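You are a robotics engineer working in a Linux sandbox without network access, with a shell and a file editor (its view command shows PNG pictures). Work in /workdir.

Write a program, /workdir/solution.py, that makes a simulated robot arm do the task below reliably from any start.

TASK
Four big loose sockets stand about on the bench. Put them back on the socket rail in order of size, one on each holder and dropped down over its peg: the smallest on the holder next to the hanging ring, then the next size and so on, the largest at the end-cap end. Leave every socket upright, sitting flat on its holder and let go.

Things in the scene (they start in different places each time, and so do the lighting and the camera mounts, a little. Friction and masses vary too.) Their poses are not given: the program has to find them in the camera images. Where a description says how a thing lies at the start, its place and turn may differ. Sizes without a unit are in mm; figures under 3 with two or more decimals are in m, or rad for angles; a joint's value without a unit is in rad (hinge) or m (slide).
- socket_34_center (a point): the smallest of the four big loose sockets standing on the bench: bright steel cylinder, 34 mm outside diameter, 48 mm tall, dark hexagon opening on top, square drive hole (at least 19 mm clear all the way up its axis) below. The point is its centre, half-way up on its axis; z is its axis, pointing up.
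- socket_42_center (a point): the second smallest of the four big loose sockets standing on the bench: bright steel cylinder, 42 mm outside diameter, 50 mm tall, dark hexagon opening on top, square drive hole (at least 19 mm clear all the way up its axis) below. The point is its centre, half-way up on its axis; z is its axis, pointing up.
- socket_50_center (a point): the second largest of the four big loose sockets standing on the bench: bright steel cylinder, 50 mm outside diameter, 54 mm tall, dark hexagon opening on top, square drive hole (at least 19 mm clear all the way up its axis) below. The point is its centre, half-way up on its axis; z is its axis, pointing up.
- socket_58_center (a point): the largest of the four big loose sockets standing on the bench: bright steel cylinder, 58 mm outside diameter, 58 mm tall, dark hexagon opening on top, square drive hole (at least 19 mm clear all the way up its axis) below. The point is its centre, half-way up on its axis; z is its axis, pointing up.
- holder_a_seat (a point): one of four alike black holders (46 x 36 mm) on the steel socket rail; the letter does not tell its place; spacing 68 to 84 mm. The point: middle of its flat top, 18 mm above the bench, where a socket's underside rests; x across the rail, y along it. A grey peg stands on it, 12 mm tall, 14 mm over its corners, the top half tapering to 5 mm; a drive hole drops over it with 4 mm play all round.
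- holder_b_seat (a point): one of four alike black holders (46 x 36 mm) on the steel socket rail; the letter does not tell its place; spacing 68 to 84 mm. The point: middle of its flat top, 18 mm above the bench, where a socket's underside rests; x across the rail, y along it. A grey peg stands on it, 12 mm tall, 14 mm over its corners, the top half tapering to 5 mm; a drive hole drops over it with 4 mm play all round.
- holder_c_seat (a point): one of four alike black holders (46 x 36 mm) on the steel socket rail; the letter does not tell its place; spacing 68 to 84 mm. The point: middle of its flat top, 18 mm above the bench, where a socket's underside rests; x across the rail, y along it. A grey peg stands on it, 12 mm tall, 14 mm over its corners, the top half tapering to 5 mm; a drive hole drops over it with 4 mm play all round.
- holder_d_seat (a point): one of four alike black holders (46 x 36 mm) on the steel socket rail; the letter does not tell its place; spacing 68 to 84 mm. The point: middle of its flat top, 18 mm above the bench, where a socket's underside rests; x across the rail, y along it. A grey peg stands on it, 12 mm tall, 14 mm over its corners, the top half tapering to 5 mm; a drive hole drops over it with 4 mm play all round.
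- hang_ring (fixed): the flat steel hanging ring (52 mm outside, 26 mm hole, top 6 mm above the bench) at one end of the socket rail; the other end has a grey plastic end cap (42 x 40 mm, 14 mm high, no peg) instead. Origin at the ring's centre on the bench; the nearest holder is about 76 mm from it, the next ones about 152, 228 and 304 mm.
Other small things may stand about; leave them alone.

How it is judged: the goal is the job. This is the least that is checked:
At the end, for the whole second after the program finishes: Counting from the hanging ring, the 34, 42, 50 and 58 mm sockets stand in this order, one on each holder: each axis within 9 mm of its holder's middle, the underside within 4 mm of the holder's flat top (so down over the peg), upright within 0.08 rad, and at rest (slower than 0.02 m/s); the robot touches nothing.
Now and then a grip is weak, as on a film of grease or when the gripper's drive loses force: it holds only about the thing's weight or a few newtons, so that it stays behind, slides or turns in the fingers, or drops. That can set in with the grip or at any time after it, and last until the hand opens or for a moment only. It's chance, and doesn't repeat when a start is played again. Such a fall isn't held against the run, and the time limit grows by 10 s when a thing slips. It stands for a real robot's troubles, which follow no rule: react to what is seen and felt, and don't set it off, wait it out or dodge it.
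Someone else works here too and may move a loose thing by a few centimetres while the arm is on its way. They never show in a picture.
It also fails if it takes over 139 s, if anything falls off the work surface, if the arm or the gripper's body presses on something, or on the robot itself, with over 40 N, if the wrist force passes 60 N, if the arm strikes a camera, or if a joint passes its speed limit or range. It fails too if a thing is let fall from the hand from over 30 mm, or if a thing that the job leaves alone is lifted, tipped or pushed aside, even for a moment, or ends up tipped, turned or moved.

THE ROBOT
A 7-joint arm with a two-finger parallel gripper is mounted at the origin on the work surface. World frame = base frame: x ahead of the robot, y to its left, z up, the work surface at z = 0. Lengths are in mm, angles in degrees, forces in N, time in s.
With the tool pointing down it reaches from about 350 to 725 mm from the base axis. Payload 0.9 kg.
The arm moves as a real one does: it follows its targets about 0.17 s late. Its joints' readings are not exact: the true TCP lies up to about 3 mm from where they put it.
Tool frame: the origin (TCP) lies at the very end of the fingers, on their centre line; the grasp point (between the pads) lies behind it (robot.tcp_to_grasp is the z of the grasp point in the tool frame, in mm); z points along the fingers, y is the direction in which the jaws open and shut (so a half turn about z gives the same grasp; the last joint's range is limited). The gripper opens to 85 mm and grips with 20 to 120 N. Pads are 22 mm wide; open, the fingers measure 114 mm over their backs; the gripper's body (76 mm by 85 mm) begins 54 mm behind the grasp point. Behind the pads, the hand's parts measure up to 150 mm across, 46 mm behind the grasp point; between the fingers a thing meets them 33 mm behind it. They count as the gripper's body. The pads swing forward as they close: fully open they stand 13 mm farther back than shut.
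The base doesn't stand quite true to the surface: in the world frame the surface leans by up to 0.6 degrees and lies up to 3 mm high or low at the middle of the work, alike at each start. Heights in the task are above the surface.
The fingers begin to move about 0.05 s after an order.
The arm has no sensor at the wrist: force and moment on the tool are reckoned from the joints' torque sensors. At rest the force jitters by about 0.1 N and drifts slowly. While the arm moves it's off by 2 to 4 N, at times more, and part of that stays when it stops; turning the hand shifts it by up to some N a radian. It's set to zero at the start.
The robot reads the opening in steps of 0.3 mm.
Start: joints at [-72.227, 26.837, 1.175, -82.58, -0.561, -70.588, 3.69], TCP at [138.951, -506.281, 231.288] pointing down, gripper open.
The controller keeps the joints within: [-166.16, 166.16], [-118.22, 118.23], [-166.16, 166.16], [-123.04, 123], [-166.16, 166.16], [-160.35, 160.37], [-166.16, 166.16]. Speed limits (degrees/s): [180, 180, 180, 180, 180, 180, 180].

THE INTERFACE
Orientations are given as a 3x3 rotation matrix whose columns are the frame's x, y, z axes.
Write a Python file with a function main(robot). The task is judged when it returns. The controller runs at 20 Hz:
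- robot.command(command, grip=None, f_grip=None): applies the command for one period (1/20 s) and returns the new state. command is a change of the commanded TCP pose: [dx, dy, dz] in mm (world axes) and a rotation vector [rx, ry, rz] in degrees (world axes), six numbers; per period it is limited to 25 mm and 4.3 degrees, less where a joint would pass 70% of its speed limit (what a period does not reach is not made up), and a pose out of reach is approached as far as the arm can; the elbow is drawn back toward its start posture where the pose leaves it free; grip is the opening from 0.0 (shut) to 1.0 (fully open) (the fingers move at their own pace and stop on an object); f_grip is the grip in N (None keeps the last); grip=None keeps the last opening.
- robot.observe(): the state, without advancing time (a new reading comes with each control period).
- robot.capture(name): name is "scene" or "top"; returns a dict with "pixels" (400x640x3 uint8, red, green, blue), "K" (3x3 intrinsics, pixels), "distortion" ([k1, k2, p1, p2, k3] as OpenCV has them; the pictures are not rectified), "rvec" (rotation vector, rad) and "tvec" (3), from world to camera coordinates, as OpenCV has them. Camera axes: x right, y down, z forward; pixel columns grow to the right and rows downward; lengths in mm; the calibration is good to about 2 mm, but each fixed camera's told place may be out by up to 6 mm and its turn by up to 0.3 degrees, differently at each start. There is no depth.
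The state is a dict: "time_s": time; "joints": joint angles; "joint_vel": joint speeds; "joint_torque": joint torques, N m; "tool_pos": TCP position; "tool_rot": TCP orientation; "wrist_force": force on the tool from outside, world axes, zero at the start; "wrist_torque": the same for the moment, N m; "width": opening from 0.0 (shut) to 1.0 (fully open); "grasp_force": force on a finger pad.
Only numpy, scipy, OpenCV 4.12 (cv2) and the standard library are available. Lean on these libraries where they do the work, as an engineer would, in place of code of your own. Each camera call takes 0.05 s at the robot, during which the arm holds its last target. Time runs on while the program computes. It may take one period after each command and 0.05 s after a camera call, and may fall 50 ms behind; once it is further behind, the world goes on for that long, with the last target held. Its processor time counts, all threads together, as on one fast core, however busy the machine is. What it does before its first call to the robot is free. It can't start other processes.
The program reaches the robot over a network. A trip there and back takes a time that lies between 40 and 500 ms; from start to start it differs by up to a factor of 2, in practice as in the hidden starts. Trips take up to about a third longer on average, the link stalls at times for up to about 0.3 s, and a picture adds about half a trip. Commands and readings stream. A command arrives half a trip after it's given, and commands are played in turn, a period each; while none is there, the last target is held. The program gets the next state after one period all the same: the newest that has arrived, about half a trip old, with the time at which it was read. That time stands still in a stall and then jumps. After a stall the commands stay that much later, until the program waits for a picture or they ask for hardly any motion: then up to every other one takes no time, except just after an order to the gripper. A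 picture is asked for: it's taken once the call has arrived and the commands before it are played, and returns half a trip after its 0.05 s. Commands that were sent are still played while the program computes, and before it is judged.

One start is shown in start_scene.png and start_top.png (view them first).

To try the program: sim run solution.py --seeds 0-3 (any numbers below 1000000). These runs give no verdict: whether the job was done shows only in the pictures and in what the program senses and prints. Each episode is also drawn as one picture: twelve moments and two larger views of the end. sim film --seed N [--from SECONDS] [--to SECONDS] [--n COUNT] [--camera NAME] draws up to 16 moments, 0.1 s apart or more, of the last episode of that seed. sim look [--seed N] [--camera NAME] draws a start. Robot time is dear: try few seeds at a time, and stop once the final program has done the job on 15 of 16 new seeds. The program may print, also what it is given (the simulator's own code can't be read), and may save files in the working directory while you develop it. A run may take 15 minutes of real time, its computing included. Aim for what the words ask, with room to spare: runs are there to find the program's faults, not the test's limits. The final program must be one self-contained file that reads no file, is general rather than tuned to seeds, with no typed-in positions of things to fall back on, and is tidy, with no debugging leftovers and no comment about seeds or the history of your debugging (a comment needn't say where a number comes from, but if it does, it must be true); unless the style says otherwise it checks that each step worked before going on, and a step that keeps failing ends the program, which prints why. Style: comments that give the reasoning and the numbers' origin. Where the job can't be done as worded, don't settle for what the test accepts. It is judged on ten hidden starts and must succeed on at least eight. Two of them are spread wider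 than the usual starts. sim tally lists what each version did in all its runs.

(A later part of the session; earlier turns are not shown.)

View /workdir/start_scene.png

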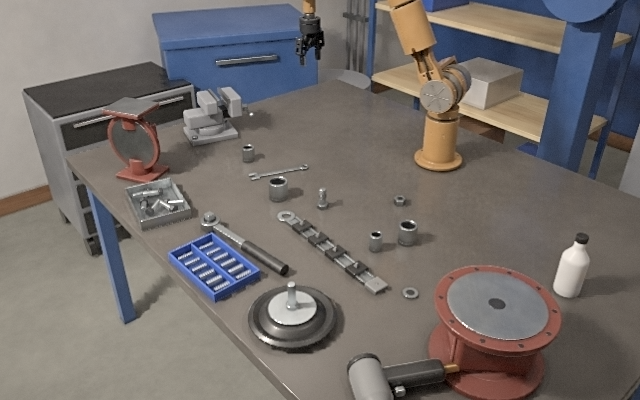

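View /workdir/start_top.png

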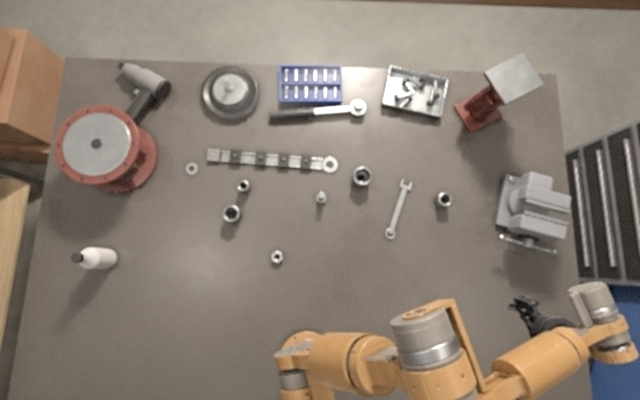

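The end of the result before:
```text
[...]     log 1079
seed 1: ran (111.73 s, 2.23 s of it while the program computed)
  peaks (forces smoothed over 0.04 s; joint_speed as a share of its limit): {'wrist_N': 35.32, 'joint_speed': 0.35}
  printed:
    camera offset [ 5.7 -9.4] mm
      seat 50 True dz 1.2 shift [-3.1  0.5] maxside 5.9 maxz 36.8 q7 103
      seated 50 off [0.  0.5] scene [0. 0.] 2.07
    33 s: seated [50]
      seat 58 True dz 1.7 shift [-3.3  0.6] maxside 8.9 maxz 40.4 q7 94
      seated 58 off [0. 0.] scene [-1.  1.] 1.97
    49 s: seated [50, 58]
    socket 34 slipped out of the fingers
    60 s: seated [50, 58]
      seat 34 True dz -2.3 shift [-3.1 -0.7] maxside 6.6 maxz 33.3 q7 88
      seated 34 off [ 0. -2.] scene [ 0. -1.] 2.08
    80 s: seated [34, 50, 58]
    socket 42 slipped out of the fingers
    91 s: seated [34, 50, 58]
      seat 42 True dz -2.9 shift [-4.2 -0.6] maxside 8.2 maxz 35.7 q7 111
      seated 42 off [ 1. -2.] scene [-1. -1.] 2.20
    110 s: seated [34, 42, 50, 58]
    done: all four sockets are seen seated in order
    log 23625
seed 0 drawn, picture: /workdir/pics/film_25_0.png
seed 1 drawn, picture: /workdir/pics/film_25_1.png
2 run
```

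View /workdir/pics/film_25_0.png

```bash
cd /workdir; cat > lg.py <<'E'
import pickle,numpy as np,sys
np.set_printoptions(precision=1,suppress=True,linewidth=200,floatmode='fixed',sign=' ')
L=pickle.load(open(f'logs/{sys.argv[1]}.pkl','rb')); a,b,k=map(float,sys.argv[2:5])
p=L['states'][0][2]['tool_pos'].copy()
for i,(c,kw,s) in enumerate(L['states']):
    p+=c[:3]
    if a<=s['time_s']<=b and i%k==0: print('%.2f'%s['time_s'],p,s['tool_pos']-p,s['wrist_force'],'%.1f %.1f'%(s['width']*85,s['grasp_force']),kw['grip'] or '')
print([(n[0],round(t,1)) for n,t,_ in L['shots']])
E
python3 lg.py 1079 0 36 4; python3 lg.py 1079 28 32 1; python3 lg.py 23625 53 58 2; python3 lg.py 23625 84 89 2
```

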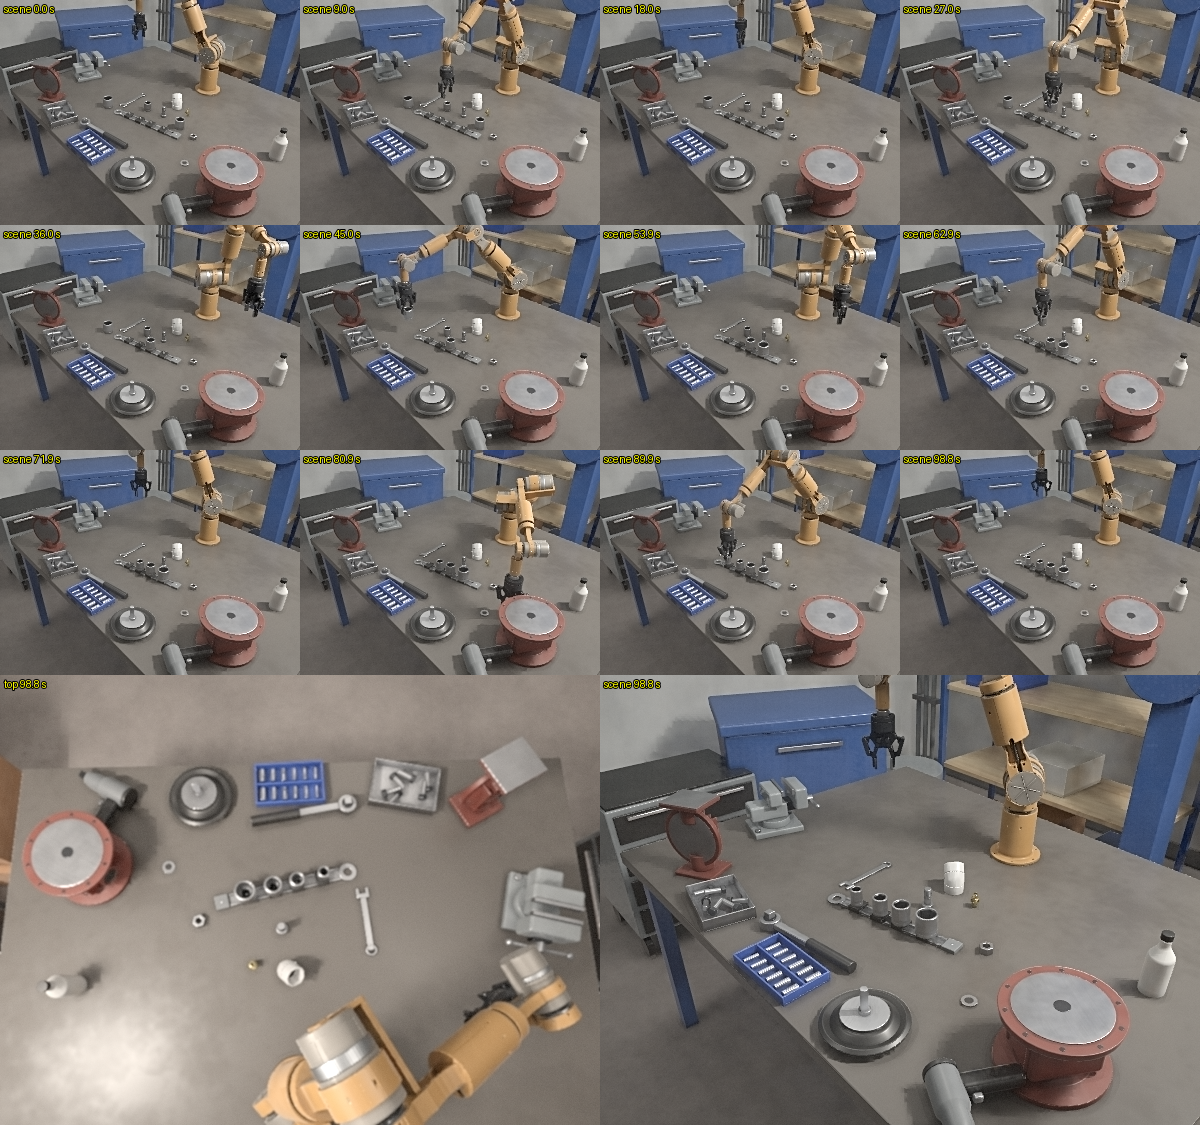

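```text
0.77 [ 138.9 -505.9  230.7] [ 0.0  0.0  0.0] [-0.1 -0.1 -0.1] 84.9 0.0 0.8705882352941177
0.96 [ 152.1 -500.6  228.2] [-13.2  -5.4   2.5] [-0.1  0.1  0.1] 74.4 0.0 
1.18 [ 189.2 -483.0  221.1] [-41.3 -19.9   7.6] [-1.2 -0.8 -0.1] 73.9 0.0 
1.38 [ 243.6 -450.2  209.9] [-64.5 -38.2  13.0] [-2.0 -0.5 -0.8] 73.9 0.0 
1.57 [ 305.0 -400.2  195.7] [-76.0 -59.9  17.0] [-2.0 -0.2 -0.1] 73.9 0.0 
1.77 [ 362.4 -335.0  179.9] [-73.1 -80.0  19.5] [-0.3 -0.0 -1.3] 73.9 0.0 
1.98 [ 407.0 -261.2  163.8] [-58.8 -92.5  20.2] [ 0.5  0.3 -0.5] 73.9 0.0 
2.17 [ 435.4 -188.9  149.1] [-38.8 -93.0  18.9] [-0.1  0.1 -1.3] 73.9 0.0 
2.38 [ 449.4 -128.0  137.1] [-20.0 -80.6  16.5] [-0.8 -0.9 -1.7] 73.9 0.0 
2.58 [454.1 -86.0 128.8] [ -6.5 -57.4  13.4] [ 1.0 -0.8 -0.0] 73.9 0.0 
2.77 [455.0 -67.3 125.2] [ -0.4 -28.8   8.5] [ 0.0 -0.0 -1.3] 73.9 0.0 
2.97 [455.0 -66.5 125.0] [ 0.9 -5.6  3.8] [ 1.2  0.2  0.0] 73.9 0.0 
3.34 [455.0 -66.5 125.0] [-0.1 -0.9  0.8] [ 1.8 -0.5 -0.5] 73.9 0.0 
3.53 [455.0 -66.5 107.0] [-0.1 -0.5 18.4] [ 1.4 -0.0 -0.3] 73.9 0.0 
3.74 [455.0 -66.5  71.0] [ 1.0 -0.5 41.8] [ 0.3  0.4 -0.3] 73.9 0.0 
3.93 [455.0 -66.5  53.0] [ 0.4 -0.4 28.8] [-0.7  0.7 -0.2] 73.9 0.0 
4.13 [455.0 -66.5  53.0] [-0.6 -0.3  4.6] [ 0.6  0.2 -0.1] 73.9 0.0 
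4.34 [455.0 -66.5  53.0] [ 0.2 -0.4  1.3] [ 0.5  0.9 -0.2] 73.9 0.0 
4.54 [455.0 -66.5  50.7] [-0.0 -0.3  3.1] [ 0.5  0.8  0.0] 73.9 0.0 
4.74 [455.0 -66.5  47.7] [ 0.1 -0.3  4.3] [ 0.2  0.7  0.0] 73.9 0.0 
4.94 [455.0 -66.5  45.0] [ 0.4 -0.4  4.2] [ 0.2  0.8 -0.3] 73.9 0.0 
5.14 [455.0 -66.5  42.2] [ 0.2 -0.4  4.2] [ 0.0  0.1 -0.5] 73.9 0.0 
5.33 [455.0 -66.5  39.2] [ 0.1 -0.4  4.4] [-0.2  0.1 -0.1] 73.9 0.0 
5.54 [455.0 -66.5  36.4] [ 0.1 -0.4  4.2] [ 0.2 -0.5 -0.3] 73.9 0.0 
5.74 [455.0 -66.5  33.5] [ 0.1 -0.4  4.2] [ 0.5 -0.4  0.2] 73.9 0.0 
5.94 [455.0 -66.5  30.6] [ 0.1 -0.3  4.2] [ 0.5 -0.3 -0.4] 73.9 0.0 
6.14 [455.0 -66.5  27.6] [ 0.1 -0.3  4.3] [ 0.4  0.3 -0.5] 73.9 0.0 
6.34 [455.0 -66.5  26.0] [ 0.1 -0.3  3.0] [ 1.0  0.5 -0.7] 73.9 0.0 
6.54 [455.0 -66.5  26.0] [-0.0 -0.3  0.9] [ 0.8  0.4 -0.2] 73.9 0.0 
6.73 [455.0 -66.5  26.0] [-0.2 -0.3  0.6] [ 1.0  0.4 -0.1] 60.0 0.0 
6.93 [455.0 -66.5  26.0] [-0.2 -0.4  0.7] [  1.4   1.6  11.2] 41.0 29.7 
7.13 [455.0 -66.5  26.0] [-0.2 -0.4  0.7] [ 1.8  1.2  7.0] 41.0 29.4 
7.33 [455.0 -66.5  26.0] [-0.7 -0.3  0.2] [ 0.4  1.1 -1.5] 62.7 0.0 
7.54 [455.0 -66.5  26.0] [-0.9 -0.3  0.1] [ 1.1  1.4 -1.1] 73.9 0.0 
7.74 [455.0 -66.5  35.4] [-0.2 -0.3 -8.9] [ 1.1  1.3 -1.5] 73.9 0.0 
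7.94 [455.0 -66.5  66.3] [ -1.8  -0.2 -35.5] [ 1.2  0.8 -3.2] 73.9 0.0 
8.14 [455.0 -66.5  88.9] [ -0.4   0.2 -31.0] [ 0.6  0.9 -1.1] 73.9 0.0 
8.34 [455.0 -66.5  90.0] [ 0.4  0.3 -6.7] [-0.5 -0.6  0.9] 73.9 0.0 
8.54 [455.0 -66.5  90.0] [-0.2 -0.7 -0.3] [ 0.2  0.3 -0.6] 73.9 0.0 
8.74 [455.0 -66.5  90.0] [ 2.0 -0.2  1.3] [-0.4  0.2 -0.8] 73.9 0.0 
8.94 [455.0 -66.5  90.0] [ 1.4 -0.2  1.4] [-1.4  0.2 -0.8] 73.9 0.0 
9.13 [455.0 -66.5  90.0] [ 1.1 -0.2  1.3] [-2.4 -0.0 -1.0] 73.9 0.0 
9.34 [455.0 -66.5  90.0] [ 1.1 -0.3  1.3] [-1.3  0.7 -0.5] 73.9 0.0 
9.54 [455.0 -66.5  90.0] [ 1.1 -0.3  1.3] [-2.8 -0.8 -1.8] 73.9 0.0 
9.74 [455.0 -66.5  90.0] [ 1.1 -0.4  1.3] [-4.1 -1.6 -1.1] 73.9 0.0 
9.94 [455.0 -66.5  90.0] [ 1.1 -0.3  1.3] [-4.2 -2.1  0.4] 73.9 0.0 
10.14 [455.0 -66.5  88.9] [ 1.1 -0.4  2.4] [-4.4 -1.0 -0.0] 73.9 0.0 
10.34 [455.0 -66.5  68.3] [ 1.7 -0.6 23.1] [-4.5 -2.1 -0.3] 73.9 0.0 
10.53 [455.0 -66.5  53.0] [ 1.9 -1.2 27.9] [-4.9 -1.6  0.6] 73.9 0.0 
10.73 [455.0 -66.5  53.0] [-0.2 -0.4  6.1] [-4.6 -1.8  0.4] 73.9 0.0 
10.93 [455.0 -66.5  53.0] [-0.9 -0.2  0.8] [-4.7 -1.4  1.0] 73.9 0.0 
11.14 [455.0 -66.5  50.7] [-1.6 -0.2  2.5] [-5.1 -1.7  0.8] 73.9 0.0 
11.33 [455.0 -66.5  47.9] [-0.4 -0.3  4.6] [-5.7 -1.7 -0.1] 73.9 0.0 
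11.53 [455.0 -66.5  45.3] [-0.2 -0.3  4.3] [-5.6 -1.4  0.4] 73.9 0.0 
11.74 [455.0 -66.5  42.6] [-0.0 -0.3  4.3] [-5.0 -1.6  0.1] 73.9 0.0 
11.93 [455.0 -66.5  40.1] [ 0.0 -0.3  4.4] [-4.0 -1.3  0.0] 73.9 0.0 
12.13 [455.0 -66.5  37.5] [ 0.0 -0.3  4.4] [-4.3 -1.6 -0.3] 73.9 0.0 
12.34 [455.0 -66.5  34.9] [ 0.0 -0.3  4.2] [-4.6 -1.1 -0.0] 73.9 0.0 
12.54 [455.0 -66.5  32.2] [ 0.1 -0.3  4.3] [-4.3 -1.2 -0.0] 73.9 0.0 
12.74 [455.0 -66.5  29.5] [ 0.1 -0.3  4.3] [-4.1 -0.8  0.3] 73.9 0.0 
12.94 [455.0 -66.5  27.1] [ 0.1 -0.3  4.1] [-3.9 -1.3  0.3] 73.9 0.0 
13.13 [455.0 -66.5  26.0] [ 0.0 -0.3  2.8] [-3.8 -1.2  0.8] 73.9 0.0 
13.32 [455.0 -66.5  26.0] [-0.0 -0.3  0.9] [-4.3 -2.0  0.3] 73.9 0.0 
13.54 [455.0 -66.5  26.0] [ 0.1 -0.4  0.7] [-4.7 -1.8  0.5] 56.2 0.0 
13.74 [455.0 -66.5  26.0] [ 0.7 -0.6  1.0] [-4.1 -2.3  2.1] 41.0 30.2 
13.94 [455.0 -66.5  26.0] [ 0.7 -0.6  1.0] [-5.2 -1.9  5.5] 41.0 30.4 
14.14 [455.0 -66.5  26.0] [ 0.0 -0.2  0.3] [-4.3 -1.7 -0.4] 66.1 0.0 
14.34 [455.0 -66.5  26.0] [ 0.3 -0.3  0.5] [-4.8 -1.8 -0.1] 73.9 0.0 
14.54 [455.0 -66.5  36.8] [  0.1  -0.3 -10.2] [-4.6 -1.9 -0.2] 73.9 0.0 
14.74 [455.0 -66.5  75.5] [ -1.6  -0.2 -46.4] [-4.5 -1.9 -2.4] 73.9 0.0 
14.94 [455.0 -66.5 114.2] [ -0.9  -0.3 -56.2] [-4.3 -1.8 -2.2] 73.9 0.0 
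15.14 [454.8 -67.7 125.3] [  0.4   0.8 -27.2] [-6.4 -1.8 -0.8] 73.9 0.0 
15.34 [449.3 -94.8 132.0] [  6.2  27.6 -10.7] [-4.7 -2.2 -1.2] 73.9 0.0 
15.54 [ 431.9 -151.9  146.6] [ 20.1  71.2 -18.3] [-4.7 -1.2 -1.4] 73.9 0.0 
15.73 [ 396.5 -225.0  166.6] [ 44.4 100.2 -26.8] [-2.2  0.2 -0.8] 73.9 0.0 
15.94 [ 343.9 -296.2  188.4] [ 69.3 101.5 -30.2] [-2.5  1.5 -1.2] 73.9 0.0 
16.14 [ 284.9 -351.0  208.4] [ 83.0  83.2 -29.0] [-2.9 -0.2 -1.0] 73.9 0.0 
16.34 [ 236.1 -383.9  223.0] [ 74.5  53.9 -22.8] [-3.1 -0.6  0.4] 73.9 0.0 
16.54 [ 212.3 -396.8  229.7] [ 44.0  25.1 -12.5] [-1.2  1.0 -0.7] 73.9 0.0 
16.74 [ 211.3 -397.3  230.0] [11.0  5.5 -3.0] [-2.5  1.2 -1.1] 73.9 0.0 
17.62 [ 211.9 -397.0  229.9] [-0.4 -0.9  0.9] [-1.5 -0.8 -1.6] 73.9 0.0 
17.82 [ 226.8 -389.4  227.2] [-14.8  -7.8   3.3] [-2.1 -0.6 -1.2] 68.0 0.0 
18.02 [ 259.4 -370.0  221.2] [-38.2 -22.2   7.4] [-1.7 -0.9  0.1] 68.0 0.0 
18.23 [ 305.0 -336.1  212.1] [-55.3 -40.0  12.3] [-3.7 -1.5 -1.1] 68.0 0.0 
18.38 [ 356.0 -285.5  200.7] [-75.3 -70.0  19.2] [-2.9 -0.8  0.4] 68.0 0.0 
18.62 [ 403.8 -218.4  187.7] [-69.0 -90.1  20.9] [-3.3 -0.1 -1.3] 68.0 0.0 
18.81 [ 440.5 -139.2  174.1] [ -65.9 -123.6   25.0] [-1.3 -0.1 -0.4] 68.0 0.0 
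19.02 [461.6 -55.5 160.6] [ -39.8 -129.9   24.2] [-0.3 -1.0 -0.3] 68.0 0.0 
19.22 [ 466.9   23.8  148.3] [ -15.9 -130.9   23.5] [-0.2  1.0  0.4] 68.0 0.0 
19.42 [ 461.0   90.5  138.0] [   4.7 -115.1   20.8] [-0.2 -0.0 -0.6] 68.0 0.0 
19.62 [ 450.4  139.1  130.4] [ 15.6 -89.0  16.9] [ 0.7  0.7  0.2] 68.0 0.0 
19.82 [ 442.0  166.7  126.0] [ 15.3 -54.9  11.8] [-0.5 -0.7 -1.1] 68.0 0.0 
20.02 [ 439.8  172.9  125.0] [  7.7 -23.1   6.8] [-0.4  0.9 -0.7] 68.0 0.0 
20.23 [ 439.8  172.9  125.0] [ 1.6 -4.0  3.2] [-0.4  0.4 -0.5] 68.0 0.0 
20.64 [ 439.8  172.9  123.8] [ 0.1 -0.6  2.0] [ 0.9 -0.9 -0.6] 68.0 0.0 
20.85 [ 439.8  172.9   99.8] [ 0.3 -0.1 24.6] [ 0.5 -0.7  0.5] 68.0 0.0 
21.05 [ 439.8  172.9   67.0] [  0.3   0.7  39.7] [-0.8  0.2  0.4] 68.0 0.0 
21.25 [ 439.8  172.9   57.0] [-0.3  0.4 18.5] [-0.2  0.4  1.1] 68.0 0.0 
21.44 [ 439.8  172.9   57.0] [-0.7  0.1  2.5] [-0.5  1.8  0.6] 68.0 0.0 
21.65 [ 439.8  172.9   57.0] [ 0.3 -0.1  1.2] [-0.3  1.9  0.1] 68.0 0.0 
21.83 [ 439.8  172.9   54.0] [ 0.2 -0.2  3.8] [-0.3  2.0  0.2] 68.0 0.0 
22.05 [ 439.8  172.9   51.1] [ 0.1 -0.3  4.2] [-0.6  1.8  0.6] 68.0 0.0 
22.15 [ 439.8  172.9   48.8] [ 0.0 -0.3  5.0] [-0.5  1.7  0.2] 68.0 0.0 
22.45 [ 439.8  172.9   47.3] [-0.1 -0.3  3.1] [-0.1  1.8  0.3] 68.0 0.0 
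22.65 [ 439.8  172.9   44.7] [ 0.0 -0.2  4.6] [-0.2  1.3  0.2] 68.0 0.0 
22.84 [ 439.8  172.9   42.4] [-0.1 -0.2  4.2] [ 0.2  1.8  0.2] 68.0 0.0 
23.05 [ 439.8  172.9   39.8] [-0.0 -0.2  4.5] [-0.2  1.0  0.7] 68.0 0.0 
23.25 [ 439.8  172.9   37.4] [-0.1 -0.2  4.3] [-0.4  1.2  0.3] 68.0 0.0 
23.45 [ 439.8  172.9   35.0] [ 0.0 -0.3  4.4] [-0.5  1.3  0.3] 68.0 0.0 
23.65 [ 439.8  172.9   32.7] [ 0.0 -0.3  4.2] [-0.5  0.1  0.3] 68.0 0.0 
23.81 [ 439.8  172.9   30.1] [ 0.1 -0.3  4.9] [-0.5  0.4  0.3] 68.0 0.0 
24.05 [ 439.8  172.9   28.0] [ 0.1 -0.4  4.0] [-0.0  0.4 -0.9] 68.0 0.0 
24.06 [ 439.8  172.9   28.0] [ 0.1 -0.4  3.9] [-0.2  0.2 -0.9] 68.0 0.0 
24.43 [ 439.8  172.9   28.0] [ 0.1 -0.4  0.7] [ 0.7 -0.4 -0.1] 68.0 0.0 
24.65 [ 439.8  172.9   28.0] [ 0.3 -0.4  0.9] [  2.3   0.5  11.1] 48.5 29.4 
24.84 [ 439.8  172.9   29.2] [ 0.3 -0.3 -0.4] [-0.0  0.3 17.2] 48.5 30.1 
25.05 [ 439.8  172.9   55.5] [  0.3  -0.3 -26.6] [-0.1  0.1 17.0] 48.5 30.1 
25.25 [ 439.8  172.9   97.5] [ -4.3  -1.9 -61.1] [-1.1 -0.9 -7.3] 48.5 31.8 
25.45 [ 439.8  172.9  123.8] [ -2.6  -0.7 -51.6] [ 0.3  0.7 -5.8] 48.5 31.8 
25.65 [ 439.8  172.9  125.0] [ -1.6  -0.6 -16.7] [ 0.1  0.2 -4.4] 48.5 31.8 
25.78 [ 439.8  172.9  125.0] [-1.0 -0.7 -5.0] [-0.4  0.5 -3.1] 48.5 31.8 
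26.05 [ 450.7  164.4  125.0] [-11.5   8.0  -0.7] [-0.5  0.3 -3.7] 48.5 31.8 
26.25 [ 478.4  140.1  125.0] [-36.5  31.7   1.3] [-1.8  0.9 -4.5] 48.5 31.8 
26.45 [ 510.7  105.9  125.0] [-50.0  50.0   2.6] [-1.7  0.3 -4.7] 48.5 31.8 
26.64 [ 535.1   75.1  125.0] [-46.0  54.0   2.1] [-1.4  0.6 -5.8] 48.5 31.8 
26.85 [ 543.9   62.6  125.0] [-23.7  31.2   2.0] [-1.6 -0.5 -5.1] 48.5 31.8 
26.92 [ 543.9   62.6  125.0] [-15.8  20.9   2.0] [-0.7 -0.0 -5.4] 48.5 31.8 
27.25 [ 543.9   62.6  125.0] [-0.6  0.3  0.9] [ 0.3  1.4 -5.6] 48.5 31.8 
27.45 [ 543.9   62.6  112.4] [-0.2  0.2 13.4] [ 0.2  1.4 -5.4] 48.5 31.8 
27.65 [ 543.9   62.6   85.6] [ 0.0 -0.1 40.0] [ 0.2  1.5 -5.2] 48.5 31.8 
27.85 [ 543.9   62.6   67.7] [  2.1   0.0  48.6] [-1.0  0.8 -3.2] 48.5 31.8 
28.04 [ 543.9   62.6   66.8] [ 0.3 -0.3 24.8] [-0.5  0.4 -3.3] 48.5 31.8 
28.25 [ 543.9   62.6   66.8] [-0.4 -0.4  4.3] [-0.6  0.4 -5.6] 48.5 31.8 
28.42 [ 543.9   62.6   66.8] [ 0.1 -0.3  1.3] [-0.4  0.6 -3.9] 48.5 31.8 
28.42 [ 543.9   62.6   64.6] [ 0.1 -0.3  3.5] [-0.4  0.6 -3.9] 48.5 31.8 
28.85 [ 543.9   62.6   62.6] [ 0.2 -0.3  5.0] [ 0.3  0.8 -4.2] 48.5 31.8 
29.04 [ 543.9   62.6   61.4] [ 0.1 -0.3  4.4] [ 0.1  0.4 -4.2] 48.5 31.8 
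29.25 [ 543.9   62.6   58.8] [-0.0 -0.4  4.6] [-0.2  0.1 -4.1] 48.5 31.8 
29.45 [ 543.9   62.6   57.3] [ 0.1 -0.3  4.4] [-0.0  0.0 -4.3] 48.5 31.8 
29.65 [ 543.9   62.6   54.9] [-0.0 -0.4  4.4] [-0.1  0.0 -5.0] 48.5 31.8 
29.85 [ 543.9   62.6   53.1] [ 0.1 -0.3  4.5] [ 0.2  0.7 -4.6] 48.5 31.8 
30.05 [ 543.9   62.6   50.8] [ 0.0 -0.4  4.5] [ 0.1  0.6 -4.4] 48.5 31.8 
30.15 [ 543.9   62.6   49.4] [ 0.0 -0.4  5.0] [-0.1  0.4 -3.9] 48.5 31.8 
30.45 [ 543.9   62.6   47.9] [ 0.0 -0.4  3.4] [ 0.6  0.5 -4.2] 48.5 31.8 
30.65 [ 543.9   62.6   45.1] [ 0.1 -0.3  4.5] [ 0.7  0.5 -3.9] 48.5 31.8 
30.85 [ 543.9   62.6   43.4] [ 0.2 -0.4  4.8] [-2.4  1.4 10.1] 48.5 33.0 
31.05 [ 543.6   62.7   43.4] [ 1.1 -0.5  4.7] [-6.0  1.5 23.2] 48.5 34.2 
31.23 [ 543.0   62.7   43.4] [ 2.1 -0.6  4.7] [-5.7  1.3 23.8] 48.5 34.2 
31.43 [ 542.4   62.8   43.4] [ 2.7 -0.7  4.7] [-6.2  1.4 28.6] 48.5 34.7 
31.65 [ 541.7   62.9   43.4] [ 3.5 -0.8  4.6] [-6.9  2.0 35.8] 48.5 35.4 
31.82 [ 540.8   63.2   43.4] [ 4.3 -1.1  4.6] [-6.3  2.5 38.2] 48.5 35.6 
32.05 [ 540.2   63.4   43.4] [ 4.9 -1.3  4.6] [-4.4  2.3 36.3] 48.5 35.4 
32.24 [ 540.1   63.4   47.0] [ 5.0 -1.3  1.0] [-3.6  2.5 35.7] 48.5 35.4 
32.45 [ 540.1   63.4   47.0] [ 4.9 -1.4  1.1] [-0.1  1.9 24.9] 48.5 34.4 
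32.65 [ 540.1   63.4   47.0] [ 1.2 -1.8 -0.7] [ 1.1 -1.0  0.8] 60.0 0.0 
32.84 [ 540.1   63.4   51.4] [ 0.3 -1.8 -5.2] [ 0.7 -0.5  1.0] 60.0 0.0 
33.05 [ 540.1   63.4   81.3] [  0.0  -1.3 -34.3] [ 0.4 -0.5  1.1] 60.0 0.0 
33.25 [ 540.1   63.4  115.2] [ -2.7  -1.1 -57.9] [ 0.6 -0.0 -2.0] 60.0 0.3 
33.45 [ 539.8   64.6  125.3] [ -1.0  -1.4 -35.8] [-0.0  0.8 -1.3] 60.0 0.0 
33.65 [ 530.2   93.1  131.2] [  9.2 -28.6 -13.3] [-0.1  0.8 -1.7] 60.0 0.0 
33.85 [ 504.2  152.3  144.2] [ 34.0 -83.0 -17.9] [-0.2 -1.7 -0.8] 60.0 0.0 
34.04 [ 457.6  226.4  162.3] [  69.7 -122.5  -27.7] [ 0.8 -1.2 -0.7] 60.0 0.0 
34.24 [ 392.9  296.7  182.6] [ 105.3 -130.6  -34.2] [ 0.3 -0.8 -0.5] 60.0 0.0 
34.39 [ 321.5  349.4  202.2] [ 141.4 -127.9  -40.2] [-0.2 -0.5 -1.8] 60.0 0.0 
34.65 [ 259.4  380.6  218.1] [120.1 -70.6 -30.0] [-1.3  1.2  0.9] 60.0 0.0 
34.85 [ 220.5  394.6  227.7] [ 91.3 -37.9 -21.3] [-2.2  0.2 -1.0] 60.0 0.0 
35.05 [ 211.3  397.3  230.0] [ 42.4 -12.9  -8.8] [-2.7  0.1 -1.0] 60.0 0.0 
35.25 [ 211.3  397.3  230.0] [ 9.2 -1.4 -0.3] [-3.7 -1.0 -0.0] 60.0 0.0 
[('t', 0.1), ('s', 0.3), ('s', 3.3), ('t', 17.1), ('s', 17.2), ('s', 20.6), ('t', 35.6), ('s', 35.8), ('s', 39.4), ('t', 54.5), ('s', 54.7), ('s', 57.5), ('t', 71.2), ('s', 71.3), ('t', 97.1), ('s', 97.2)]
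28.00 [ 543.9   62.6   66.8] [ 0.6 -0.3 30.4] [-1.4  0.3 -3.8] 48.5 31.8 
28.04 [ 543.9   62.6   66.8] [ 0.3 -0.3 24.8] [-0.5  0.4 -3.3] 48.5 31.8 
28.10 [ 543.9   62.6   66.8] [ 0.1 -0.4 17.4] [ 0.1  0.4 -3.6] 48.5 31.8 
28.14 [ 543.9   62.6   66.8] [-0.1 -0.4 12.8] [-0.3  1.2 -4.6] 48.5 31.8 
28.20 [ 543.9   62.6   66.8] [-0.3 -0.4  7.5] [-0.6  0.5 -5.7] 48.5 31.8 
28.25 [ 543.9   62.6   66.8] [-0.4 -0.4  4.3] [-0.6  0.4 -5.6] 48.5 31.8 
28.30 [ 543.9   62.6   66.8] [-0.4 -0.3  2.5] [-0.6  0.8 -4.8] 48.5 31.8 
28.34 [ 543.9   62.6   66.8] [-0.2 -0.3  1.7] [-0.3  0.5 -4.2] 48.5 31.8 
28.40 [ 543.9   62.6   66.8] [ 0.1 -0.4  1.3] [-0.2  0.5 -4.0] 48.5 31.8 
28.42 [ 543.9   62.6   66.8] [ 0.1 -0.3  1.3] [-0.4  0.6 -3.9] 48.5 31.8 
28.42 [ 543.9   62.6   66.8] [ 0.1 -0.3  1.3] [-0.4  0.6 -3.9] 48.5 31.8 
28.42 [ 543.9   62.6   66.1] [ 0.1 -0.3  2.0] [-0.4  0.6 -3.9] 48.5 31.8 
28.42 [ 543.9   62.6   65.3] [ 0.1 -0.3  2.8] [-0.4  0.6 -3.9] 48.5 31.8 
28.42 [ 543.9   62.6   64.6] [ 0.1 -0.3  3.5] [-0.4  0.6 -3.9] 48.5 31.8 
28.69 [ 543.9   62.6   63.8] [ 0.2 -0.3  3.9] [ 0.0  0.5 -4.1] 48.5 31.8 
28.74 [ 543.9   62.6   63.1] [ 0.2 -0.3  4.6] [ 0.0  0.5 -4.1] 48.5 31.8 
28.80 [ 543.9   62.6   62.7] [ 0.2 -0.3  5.0] [ 0.3  0.7 -4.1] 48.5 31.8 
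28.85 [ 543.9   62.6   62.6] [ 0.2 -0.3  5.0] [ 0.3  0.8 -4.2] 48.5 31.8 
28.90 [ 543.9   62.6   62.6] [ 0.2 -0.3  4.8] [ 0.0  0.4 -3.8] 48.5 31.8 
28.94 [ 543.9   62.6   62.4] [ 0.2 -0.3  4.7] [ 0.4  0.5 -3.6] 48.5 31.8 
29.00 [ 543.9   62.6   62.1] [ 0.2 -0.3  4.3] [ 0.4  0.3 -3.8] 48.5 31.8 
29.04 [ 543.9   62.6   61.4] [ 0.1 -0.3  4.4] [ 0.1  0.4 -4.2] 48.5 31.8 
29.10 [ 543.9   62.6   60.7] [ 0.1 -0.3  4.1] [ 0.0 -0.0 -3.9] 48.5 31.8 
29.15 [ 543.9   62.6   60.0] [ 0.0 -0.4  4.2] [ 0.2 -0.2 -4.1] 48.5 31.8 
29.19 [ 543.9   62.6   59.2] [-0.0 -0.4  4.5] [-0.1 -0.2 -4.0] 48.5 31.8 
29.25 [ 543.9   62.6   58.8] [-0.0 -0.4  4.6] [-0.2  0.1 -4.1] 48.5 31.8 
29.30 [ 543.9   62.6   58.4] [ 0.0 -0.4  4.7] [ 0.2 -0.0 -4.4] 48.5 31.8 
29.35 [ 543.9   62.6   58.1] [ 0.1 -0.3  4.7] [ 0.1  0.1 -3.5] 48.5 31.8 
29.40 [ 543.9   62.6   57.8] [ 0.1 -0.3  4.5] [ 0.1 -0.1 -4.2] 48.5 31.8 
29.45 [ 543.9   62.6   57.3] [ 0.1 -0.3  4.4] [-0.0  0.0 -4.3] 48.5 31.8 
29.50 [ 543.9   62.6   56.7] [ 0.1 -0.3  4.3] [ 0.1  0.1 -4.1] 48.5 31.8 
29.55 [ 543.9   62.6   56.0] [ 0.0 -0.3  4.3] [-0.4  0.2 -4.4] 48.5 31.8 
29.59 [ 543.9   62.6   55.4] [ 0.0 -0.4  4.5] [-0.7  0.2 -4.4] 48.5 31.8 
29.65 [ 543.9   62.6   54.9] [-0.0 -0.4  4.4] [-0.1  0.0 -5.0] 48.5 31.8 
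29.70 [ 543.9   62.6   54.3] [ 0.0 -0.4  4.6] [ 0.2  0.0 -5.0] 48.5 31.8 
29.75 [ 543.9   62.6   53.9] [ 0.1 -0.4  4.6] [ 0.2  0.4 -4.6] 48.5 31.8 
29.80 [ 543.9   62.6   53.6] [ 0.1 -0.4  4.6] [-0.2  0.5 -4.3] 48.5 31.8 
29.85 [ 543.9   62.6   53.1] [ 0.1 -0.3  4.5] [ 0.2  0.7 -4.6] 48.5 31.8 
29.90 [ 543.9   62.6   52.6] [ 0.1 -0.3  4.4] [-0.4  0.9 -4.7] 48.5 31.8 
29.95 [ 543.9   62.6   52.0] [ 0.1 -0.3  4.4] [-0.4  0.7 -4.4] 48.5 31.8 
30.00 [ 543.9   62.6   51.4] [ 0.0 -0.3  4.4] [-0.2  0.7 -4.5] 48.5 31.8 
30.05 [ 543.9   62.6   50.8] [ 0.0 -0.4  4.5] [ 0.1  0.6 -4.4] 48.5 31.8 
30.10 [ 543.9   62.6   50.3] [ 0.0 -0.4  4.5] [-0.0  0.3 -4.1] 48.5 31.8 
30.15 [ 543.9   62.6   49.8] [ 0.0 -0.4  4.6] [-0.1  0.4 -3.9] 48.5 31.8 
30.15 [ 543.9   62.6   49.4] [ 0.0 -0.4  5.0] [-0.1  0.4 -3.9] 48.5 31.8 
30.15 [ 543.9   62.6   49.4] [ 0.0 -0.4  5.0] [-0.1  0.4 -3.9] 48.5 31.8 
30.15 [ 543.9   62.6   49.4] [ 0.0 -0.4  5.0] [-0.1  0.4 -3.9] 48.5 31.8 
30.35 [ 543.9   62.6   49.4] [ 0.1 -0.3  3.0] [ 0.5  0.6 -4.4] 48.5 31.8 
30.40 [ 543.9   62.6   48.7] [ 0.1 -0.3  3.2] [ 0.5  0.6 -4.1] 48.5 31.8 
30.45 [ 543.9   62.6   47.9] [ 0.0 -0.4  3.4] [ 0.6  0.5 -4.2] 48.5 31.8 
30.50 [ 543.9   62.6   47.2] [ 0.0 -0.4  3.7] [ 0.9  0.5 -4.2] 48.5 31.8 
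30.55 [ 543.9   62.6   46.4] [ 0.0 -0.4  4.0] [ 0.6  0.0 -4.1] 48.5 31.8 
30.60 [ 543.9   62.6   45.7] [ 0.0 -0.4  4.4] [ 0.9  0.2 -3.7] 48.5 31.8 
30.65 [ 543.9   62.6   45.1] [ 0.1 -0.3  4.5] [ 0.7  0.5 -3.9] 48.5 31.8 
30.70 [ 543.9   62.6   44.6] [ 0.1 -0.3  4.4] [ 0.7  0.6 -3.7] 48.5 31.8 
30.75 [ 543.9   62.6   44.0] [ 0.1 -0.3  4.3] [ 0.2  0.8 -3.4] 48.5 31.8 
30.80 [ 543.9   62.6   43.4] [ 0.2 -0.4  4.8] [-2.0  1.7  9.2] 48.5 33.0 
30.85 [ 543.9   62.6   43.4] [ 0.2 -0.4  4.8] [-2.4  1.4 10.1] 48.5 33.0 
30.90 [ 543.9   62.6   43.4] [ 0.5 -0.4  4.7] [-3.6  1.3 14.5] 48.5 33.4 
30.95 [ 543.9   62.6   43.4] [ 0.6 -0.4  4.7] [-4.9  1.3 18.5] 48.5 33.7 
31.00 [ 543.8   62.7   43.4] [ 0.8 -0.5  4.7] [-5.5  1.2 21.9] 48.5 34.0 
31.05 [ 543.6   62.7   43.4] [ 1.1 -0.5  4.7] [-6.0  1.5 23.2] 48.5 34.2 
31.10 [ 543.5   62.7   43.4] [ 1.4 -0.5  4.7] [-6.2  1.4 24.3] 48.5 34.2 
31.15 [ 543.3   62.7   43.4] [ 1.6 -0.6  4.7] [-5.9  1.1 24.2] 48.5 34.2 
31.20 [ 543.2   62.7   43.4] [ 1.9 -0.6  4.7] [-5.9  1.2 23.9] 48.5 34.2 
31.23 [ 543.0   62.7   43.4] [ 2.1 -0.6  4.7] [-5.7  1.3 23.8] 48.5 34.2 
31.30 [ 542.9   62.8   43.4] [ 2.3 -0.6  4.7] [-5.9  1.0 24.1] 48.5 34.2 
31.35 [ 542.7   62.8   43.4] [ 2.4 -0.7  4.7] [-6.0  1.3 26.2] 48.5 34.5 
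31.40 [ 542.6   62.8   43.4] [ 2.6 -0.7  4.7] [-6.1  1.4 27.7] 48.5 34.6 
31.43 [ 542.4   62.8   43.4] [ 2.7 -0.7  4.7] [-6.2  1.4 28.6] 48.5 34.7 
31.50 [ 542.3   62.8   43.4] [ 2.9 -0.7  4.6] [-6.3  1.8 30.8] 48.5 34.9 
31.55 [ 542.1   62.9   43.4] [ 3.1 -0.8  4.6] [-6.5  1.8 32.5] 48.5 35.0 
31.60 [ 541.9   62.9   43.4] [ 3.3 -0.8  4.6] [-6.7  1.9 34.0] 48.5 35.2 
31.65 [ 541.7   62.9   43.4] [ 3.5 -0.8  4.6] [-6.9  2.0 35.8] 48.5 35.4 
31.70 [ 541.5   63.0   43.4] [ 3.7 -0.9  4.6] [-6.9  2.4 37.5] 48.5 35.5 
31.75 [ 541.3   63.0   43.4] [ 3.9 -0.9  4.6] [-7.3  2.7 39.1] 48.5 35.7 
31.80 [ 541.0   63.1   43.4] [ 4.1 -1.0  4.6] [-6.7  2.2 38.2] 48.5 35.6 
31.82 [ 540.8   63.2   43.4] [ 4.3 -1.1  4.6] [-6.3  2.5 38.2] 48.5 35.6 
31.82 [ 540.6   63.2   43.4] [ 4.5 -1.1  4.6] [-6.3  2.5 38.2] 48.5 35.6 
31.82 [ 540.5   63.3   43.4] [ 4.7 -1.2  4.6] [-6.3  2.5 38.2] 48.5 35.6 
32.00 [ 540.3   63.3   43.4] [ 4.9 -1.2  4.6] [-4.4  2.6 36.4] 48.5 35.5 
[('t', 0.1), ('s', 0.3), ('s', 3.3), ('t', 17.1), ('s', 17.2), ('s', 20.6), ('t', 35.6), ('s', 35.8), ('s', 39.4), ('t', 54.5), ('s', 54.7), ('s', 57.5), ('t', 71.2), ('s', 71.3), ('t', 97.1), ('s', 97.2)]
53.09 [ 469.2 -195.9   74.9] [ 3.5 -2.9 36.6] [-0.2  1.1  2.2] 51.9 0.0 
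53.19 [ 469.2 -195.9   60.3] [ 3.0 -2.9 36.3] [-0.0  1.5  0.8] 51.9 0.0 
53.29 [ 469.2 -195.9   52.1] [ 2.6 -3.1 28.1] [-0.5  0.5  2.4] 51.9 0.0 
53.38 [ 469.2 -195.9   51.0] [ 2.2 -3.1 15.7] [-1.0  0.5  0.8] 51.9 0.0 
53.49 [ 469.2 -195.9   51.0] [ 1.7 -2.8  5.3] [-1.0  0.7  1.0] 51.9 0.0 
53.60 [ 469.2 -195.9   51.0] [ 2.0 -2.4  1.6] [-1.1  0.9  0.7] 51.9 0.0 
53.70 [ 469.2 -195.9   51.0] [ 2.3 -2.4  0.9] [-1.3  0.5  1.0] 51.9 0.0 
53.78 [ 469.2 -195.9   51.0] [ 2.3 -2.5  0.5] [-1.3  0.4  1.1] 51.9 0.0 
53.90 [ 469.2 -195.9   51.0] [ 2.1 -2.5  0.0] [-1.4  0.1  1.1] 51.9 0.0 
54.00 [ 469.2 -195.9   51.0] [ 1.9 -2.4 -0.3] [-1.1  0.3  1.1] 51.9 0.0 
54.09 [ 469.2 -195.9   51.0] [ 1.8 -2.5 -0.5] [-1.1  0.0  0.9] 51.9 0.0 
54.20 [ 469.2 -195.9   51.0] [ 1.7 -2.4 -0.9] [-1.3  0.5  0.7] 51.9 0.0 
54.30 [ 469.2 -195.9   51.0] [ 1.5 -2.4 -1.2] [-1.3  0.3  1.1] 51.9 0.0 
54.39 [ 469.2 -195.9   51.0] [ 1.4 -2.4 -1.3] [-1.3  0.3  0.8] 51.9 0.0 
54.49 [ 469.2 -195.9   51.0] [ 1.6 -2.4 -0.8] [-1.6  0.4  0.4] 51.9 0.0 
54.59 [ 469.2 -195.9   51.0] [ 1.8 -2.5 -0.4] [-1.4  0.4  0.3] 51.9 0.0 
54.69 [ 469.2 -195.9   51.0] [ 1.9 -2.5 -0.2] [-1.2  0.3  0.1] 51.9 0.0 
54.79 [ 469.2 -195.9   51.0] [ 1.9 -2.5 -0.1] [-1.2  0.3 -0.2] 51.9 0.0 
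54.89 [ 469.2 -195.9   50.3] [ 1.9 -2.5  0.7] [-1.1  0.3 -0.1] 51.9 0.0 
55.00 [ 469.2 -195.9   48.8] [ 2.0 -2.6  2.3] [-1.1  0.4 -0.2] 51.9 0.0 
55.09 [ 469.2 -195.9   47.3] [ 2.0 -2.6  3.7] [-1.3  0.4 -0.2] 51.9 0.0 
55.20 [ 469.2 -195.9   45.8] [ 2.2 -2.6  4.7] [-1.5  0.8 -0.2] 51.9 0.0 
55.30 [ 469.2 -195.9   45.2] [ 2.6 -2.7  4.8] [-1.3  0.9 -0.2] 51.9 0.0 
55.39 [ 469.2 -195.9   44.8] [ 2.8 -2.8  4.4] [-1.2  1.1 -0.0] 51.9 0.0 
55.49 [ 469.2 -195.9   43.5] [ 2.5 -2.7  4.0] [-1.0  1.2 -0.1] 51.9 0.0 
55.59 [ 469.2 -195.9   42.0] [ 2.2 -2.6  4.1] [-0.5  1.1  0.4] 51.9 0.0 
55.69 [ 469.2 -195.9   40.6] [ 2.2 -2.6  4.4] [-0.4  1.2  0.7] 51.9 0.0 
55.79 [ 469.2 -195.9   39.3] [ 2.1 -2.6  4.2] [-0.5  1.2  0.5] 51.9 0.0 
55.89 [ 469.2 -195.9   37.8] [ 2.0 -2.6  4.2] [-0.9  1.2  0.4] 51.9 0.0 
56.00 [ 469.2 -195.9   36.3] [ 2.0 -2.6  4.2] [-0.4  1.3  0.7] 51.9 0.0 
56.09 [ 469.2 -195.9   34.9] [ 2.0 -2.6  4.3] [-0.4  1.8  0.9] 51.9 0.0 
56.19 [ 469.2 -195.9   33.5] [ 2.0 -2.6  4.3] [-0.7  2.2  0.9] 51.9 0.0 
56.29 [ 469.2 -195.9   32.0] [ 2.0 -2.6  4.3] [-0.9  2.0  0.9] 51.9 0.0 
56.39 [ 469.2 -195.9   30.5] [ 2.0 -2.6  4.3] [-0.6  1.8  0.6] 51.9 0.0 
56.49 [ 469.2 -195.9   29.1] [ 2.0 -2.6  4.3] [-0.2  1.4  0.8] 51.9 0.0 
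56.59 [ 469.2 -195.9   27.7] [ 2.0 -2.6  4.3] [ 0.3  1.2  0.5] 51.9 0.0 
56.69 [ 469.2 -195.9   26.2] [ 2.0 -2.6  4.3] [-0.0  1.0  0.3] 51.9 0.0 
56.79 [ 469.2 -195.9   25.0] [ 2.0 -2.6  4.0] [-0.2  0.8  0.5] 51.9 0.0 
56.89 [ 469.2 -195.9   25.0] [ 2.0 -2.6  2.6] [-0.3  1.1  0.8] 51.9 0.0 
56.99 [ 469.2 -195.9   25.0] [ 1.9 -2.5  1.2] [-0.8  1.2  0.6] 51.9 0.0 
57.09 [ 469.2 -195.9   25.0] [ 1.9 -2.5  0.3] [-0.5  1.4  0.4] 51.9 0.0 
57.19 [ 469.2 -195.9   25.0] [ 1.9 -2.6  0.1] [-0.3  1.6  0.1] 49.5 0.0 
57.30 [ 469.2 -195.9   25.0] [ 1.8 -2.6  0.0] [ 0.4  2.6  6.5] 34.0 10.8 
57.40 [ 469.2 -195.9   25.0] [ 2.0 -2.7  0.1] [-0.8  3.1 13.7] 33.2 30.1 
57.50 [ 469.2 -195.9   25.0] [ 2.0 -2.7  0.1] [-2.0  3.8 16.1] 33.2 30.2 
57.59 [ 469.2 -195.9   29.3] [ 2.1 -2.7 -4.2] [-2.9  4.4 18.1] 33.2 30.4 
57.69 [ 469.2 -195.9   41.5] [  2.0  -2.6 -16.8] [ 0.2  1.5  2.1] 31.9 27.8 
57.79 [ 469.2 -195.9   59.6] [  1.9  -2.6 -34.8] [ 1.4  1.4 -1.5] 32.1 16.2 
57.90 [ 469.2 -195.9   80.2] [ -0.9  -1.4 -50.3] [-0.3  2.6 -2.6] 32.1 13.4 
57.99 [ 469.2 -195.9  100.0] [ -1.2  -1.3 -57.8] [-1.7  1.5 -1.6] 32.1 8.1 
[('t', 0.1), ('s', 0.2), ('s', 3.0), ('t', 16.3), ('s', 16.4), ('s', 20.0), ('t', 33.1), ('s', 33.4), ('s', 35.6), ('t', 49.4), ('s', 49.5), ('s', 52.7), ('t', 60.5), ('s', 60.6), ('s', 63.0), ('t', 79.8), ('s', 79.9), ('s', 83.6), ('t', 91.4), ('s', 91.6), ('s', 93.6), ('t', 110.2), ('s', 110.3)]
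84.08 [ 580.2 -256.9   57.8] [ 3.2 -3.0 48.9] [ 0.6  0.7  0.9] 60.0 0.0 
84.18 [ 580.2 -256.9   53.0] [ 2.6 -2.7 36.1] [-0.3  0.6 -0.3] 60.0 0.0 
84.28 [ 580.2 -256.9   53.0] [ 2.2 -2.5 19.7] [-0.2  1.2  0.5] 60.0 0.0 
84.38 [ 580.2 -256.9   53.0] [ 1.8 -2.4  7.8] [-0.2  0.5  0.6] 60.0 0.0 
84.49 [ 580.2 -256.9   53.0] [ 1.8 -2.5  2.4] [-0.3  0.2  0.3] 60.0 0.0 
84.58 [ 580.2 -256.9   53.0] [ 2.1 -2.7  1.4] [-0.3 -0.1  0.6] 60.0 0.0 
84.68 [ 580.2 -256.9   53.0] [ 2.2 -2.7  0.8] [-0.4  0.5  0.4] 60.0 0.0 
84.78 [ 580.2 -256.9   53.0] [ 2.1 -2.6  0.3] [-0.3  0.3  0.6] 60.0 0.0 
84.88 [ 580.2 -256.9   53.0] [ 1.9 -2.6 -0.2] [-0.5  0.4  0.5] 60.0 0.0 
84.98 [ 580.2 -256.9   53.0] [ 1.8 -2.5 -0.7] [-0.1  0.4  0.6] 60.0 0.0 
85.09 [ 580.2 -256.9   53.0] [ 1.6 -2.4 -1.1] [-0.1  0.4  0.9] 60.0 0.0 
85.18 [ 580.2 -256.9   53.0] [ 1.5 -2.4 -1.5] [-0.2  0.7  0.5] 60.0 0.0 
85.29 [ 580.2 -256.9   53.0] [ 1.4 -2.3 -1.7] [ 0.1  0.7  0.5] 60.0 0.0 
85.39 [ 580.2 -256.9   53.0] [ 1.6 -2.4 -1.1] [-0.1  0.8  0.8] 60.0 0.0 
85.48 [ 580.2 -256.9   53.0] [ 1.8 -2.5 -0.6] [-0.2  0.5  0.2] 60.0 0.0 
85.59 [ 580.2 -256.9   53.0] [ 1.9 -2.5 -0.2] [-0.0  0.6  0.1] 60.0 0.0 
85.68 [ 580.2 -256.9   53.0] [ 1.9 -2.5 -0.1] [-0.4  0.7 -0.1] 60.0 0.0 
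85.78 [ 580.2 -256.9   51.5] [ 1.9 -2.5  1.5] [-0.3  0.5 -0.2] 60.0 0.0 
85.89 [ 580.2 -256.9   50.0] [ 2.0 -2.6  3.0] [-0.5  0.7 -0.2] 60.0 0.0 
85.98 [ 580.2 -256.9   48.5] [ 2.1 -2.6  4.2] [-0.7  0.5  0.2] 60.0 0.0 
86.08 [ 580.2 -256.9   47.4] [ 2.2 -2.7  4.7] [-0.6  0.7  0.1] 60.0 0.0 
86.18 [ 580.2 -256.9   46.9] [ 2.5 -2.8  4.7] [-0.8  0.9  0.3] 60.0 0.0 
86.29 [ 580.2 -256.9   46.3] [ 2.7 -2.9  4.6] [-0.9  0.9  0.7] 60.0 0.0 
86.39 [ 580.2 -256.9   45.3] [ 2.5 -2.8  4.0] [-1.1  1.0  0.6] 60.0 0.0 
86.48 [ 580.2 -256.9   43.8] [ 2.3 -2.7  4.2] [-1.5  0.5  1.1] 60.0 0.0 
86.58 [ 580.2 -256.9   42.4] [ 2.1 -2.6  4.4] [-1.3  0.3  0.6] 60.0 0.0 
86.68 [ 580.2 -256.9   41.0] [ 2.1 -2.6  4.4] [-1.1  0.1  0.6] 60.0 0.0 
86.78 [ 580.2 -256.9   39.7] [ 2.0 -2.6  4.2] [-0.7  0.1  0.5] 60.0 0.0 
86.88 [ 580.2 -256.9   38.2] [ 2.0 -2.6  4.2] [-0.9  0.3  0.7] 60.0 0.0 
86.98 [ 580.2 -256.9   36.7] [ 2.0 -2.6  4.3] [-1.3  0.1  0.1] 60.0 0.0 
87.08 [ 580.2 -256.9   35.3] [ 2.0 -2.6  4.3] [-1.0 -0.4  0.4] 60.0 0.0 
87.19 [ 580.2 -256.9   33.8] [ 2.0 -2.6  4.1] [-1.3 -0.5  0.6] 60.0 0.0 
87.28 [ 580.2 -256.9   32.3] [ 2.0 -2.6  4.3] [-1.6 -0.6  1.1] 60.0 0.0 
87.39 [ 580.2 -256.9   30.9] [ 2.0 -2.6  4.2] [-1.7 -0.7  1.7] 60.0 0.0 
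87.48 [ 580.2 -256.9   29.4] [ 2.0 -2.6  4.4] [-1.3 -0.2  1.6] 60.0 0.0 
87.58 [ 580.2 -256.9   28.0] [ 2.0 -2.6  4.3] [-1.2 -0.1  1.8] 60.0 0.0 
87.68 [ 580.2 -256.9   26.5] [ 2.0 -2.6  4.3] [-1.2  0.1  1.7] 60.0 0.0 
87.78 [ 580.2 -256.9   26.0] [ 2.0 -2.6  3.3] [-0.7  0.5  2.0] 60.0 0.0 
87.89 [ 580.2 -256.9   26.0] [ 2.0 -2.6  1.8] [-1.5  0.5  2.2] 60.0 0.0 
87.98 [ 580.2 -256.9   26.0] [ 1.9 -2.5  0.7] [-1.5  0.5  2.3] 60.0 0.0 
88.08 [ 580.2 -256.9   26.0] [ 1.9 -2.5  0.2] [-1.4  0.4  1.9] 60.0 0.0 
88.18 [ 580.2 -256.9   26.0] [ 2.0 -2.6  0.1] [-1.4  0.6  1.5] 50.6 0.0 
88.28 [ 580.2 -256.9   26.0] [ 2.1 -2.8  0.2] [-1.5  1.4 11.2] 41.2 31.0 
88.38 [ 580.2 -256.9   26.0] [ 2.1 -2.8  0.2] [-3.0  2.3 14.7] 41.2 31.3 
88.48 [ 580.2 -256.9   27.2] [ 2.0 -2.6 -1.4] [-0.9 -0.1  4.0] 40.2 38.0 
88.59 [ 580.2 -256.9   36.8] [  2.0  -2.7 -11.0] [-1.8  1.1  4.8] 40.2 38.1 
88.68 [ 580.2 -256.9   54.0] [  2.1  -2.7 -28.3] [-2.3  1.4  5.5] 40.2 38.1 
88.78 [ 580.2 -256.9   75.5] [  0.9  -1.9 -48.7] [-0.4 -0.4 -3.4] 40.2 37.0 
88.88 [ 580.2 -256.9   97.0] [ -1.7  -0.7 -61.3] [-0.6  0.7 -4.4] 40.2 33.1 
88.99 [ 580.2 -256.9  114.2] [ -0.3  -1.4 -58.1] [-0.9  0.8 -1.0] 38.0 0.0 
[('t', 0.1), ('s', 0.2), ('s', 3.0), ('t', 16.3), ('s', 16.4), ('s', 20.0), ('t', 33.1), ('s', 33.4), ('s', 35.6), ('t', 49.4), ('s', 49.5), ('s', 52.7), ('t', 60.5), ('s', 60.6), ('s', 63.0), ('t', 79.8), ('s', 79.9), ('s', 83.6), ('t', 91.4), ('s', 91.6), ('s', 93.6), ('t', 110.2), ('s', 110.3)]
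```

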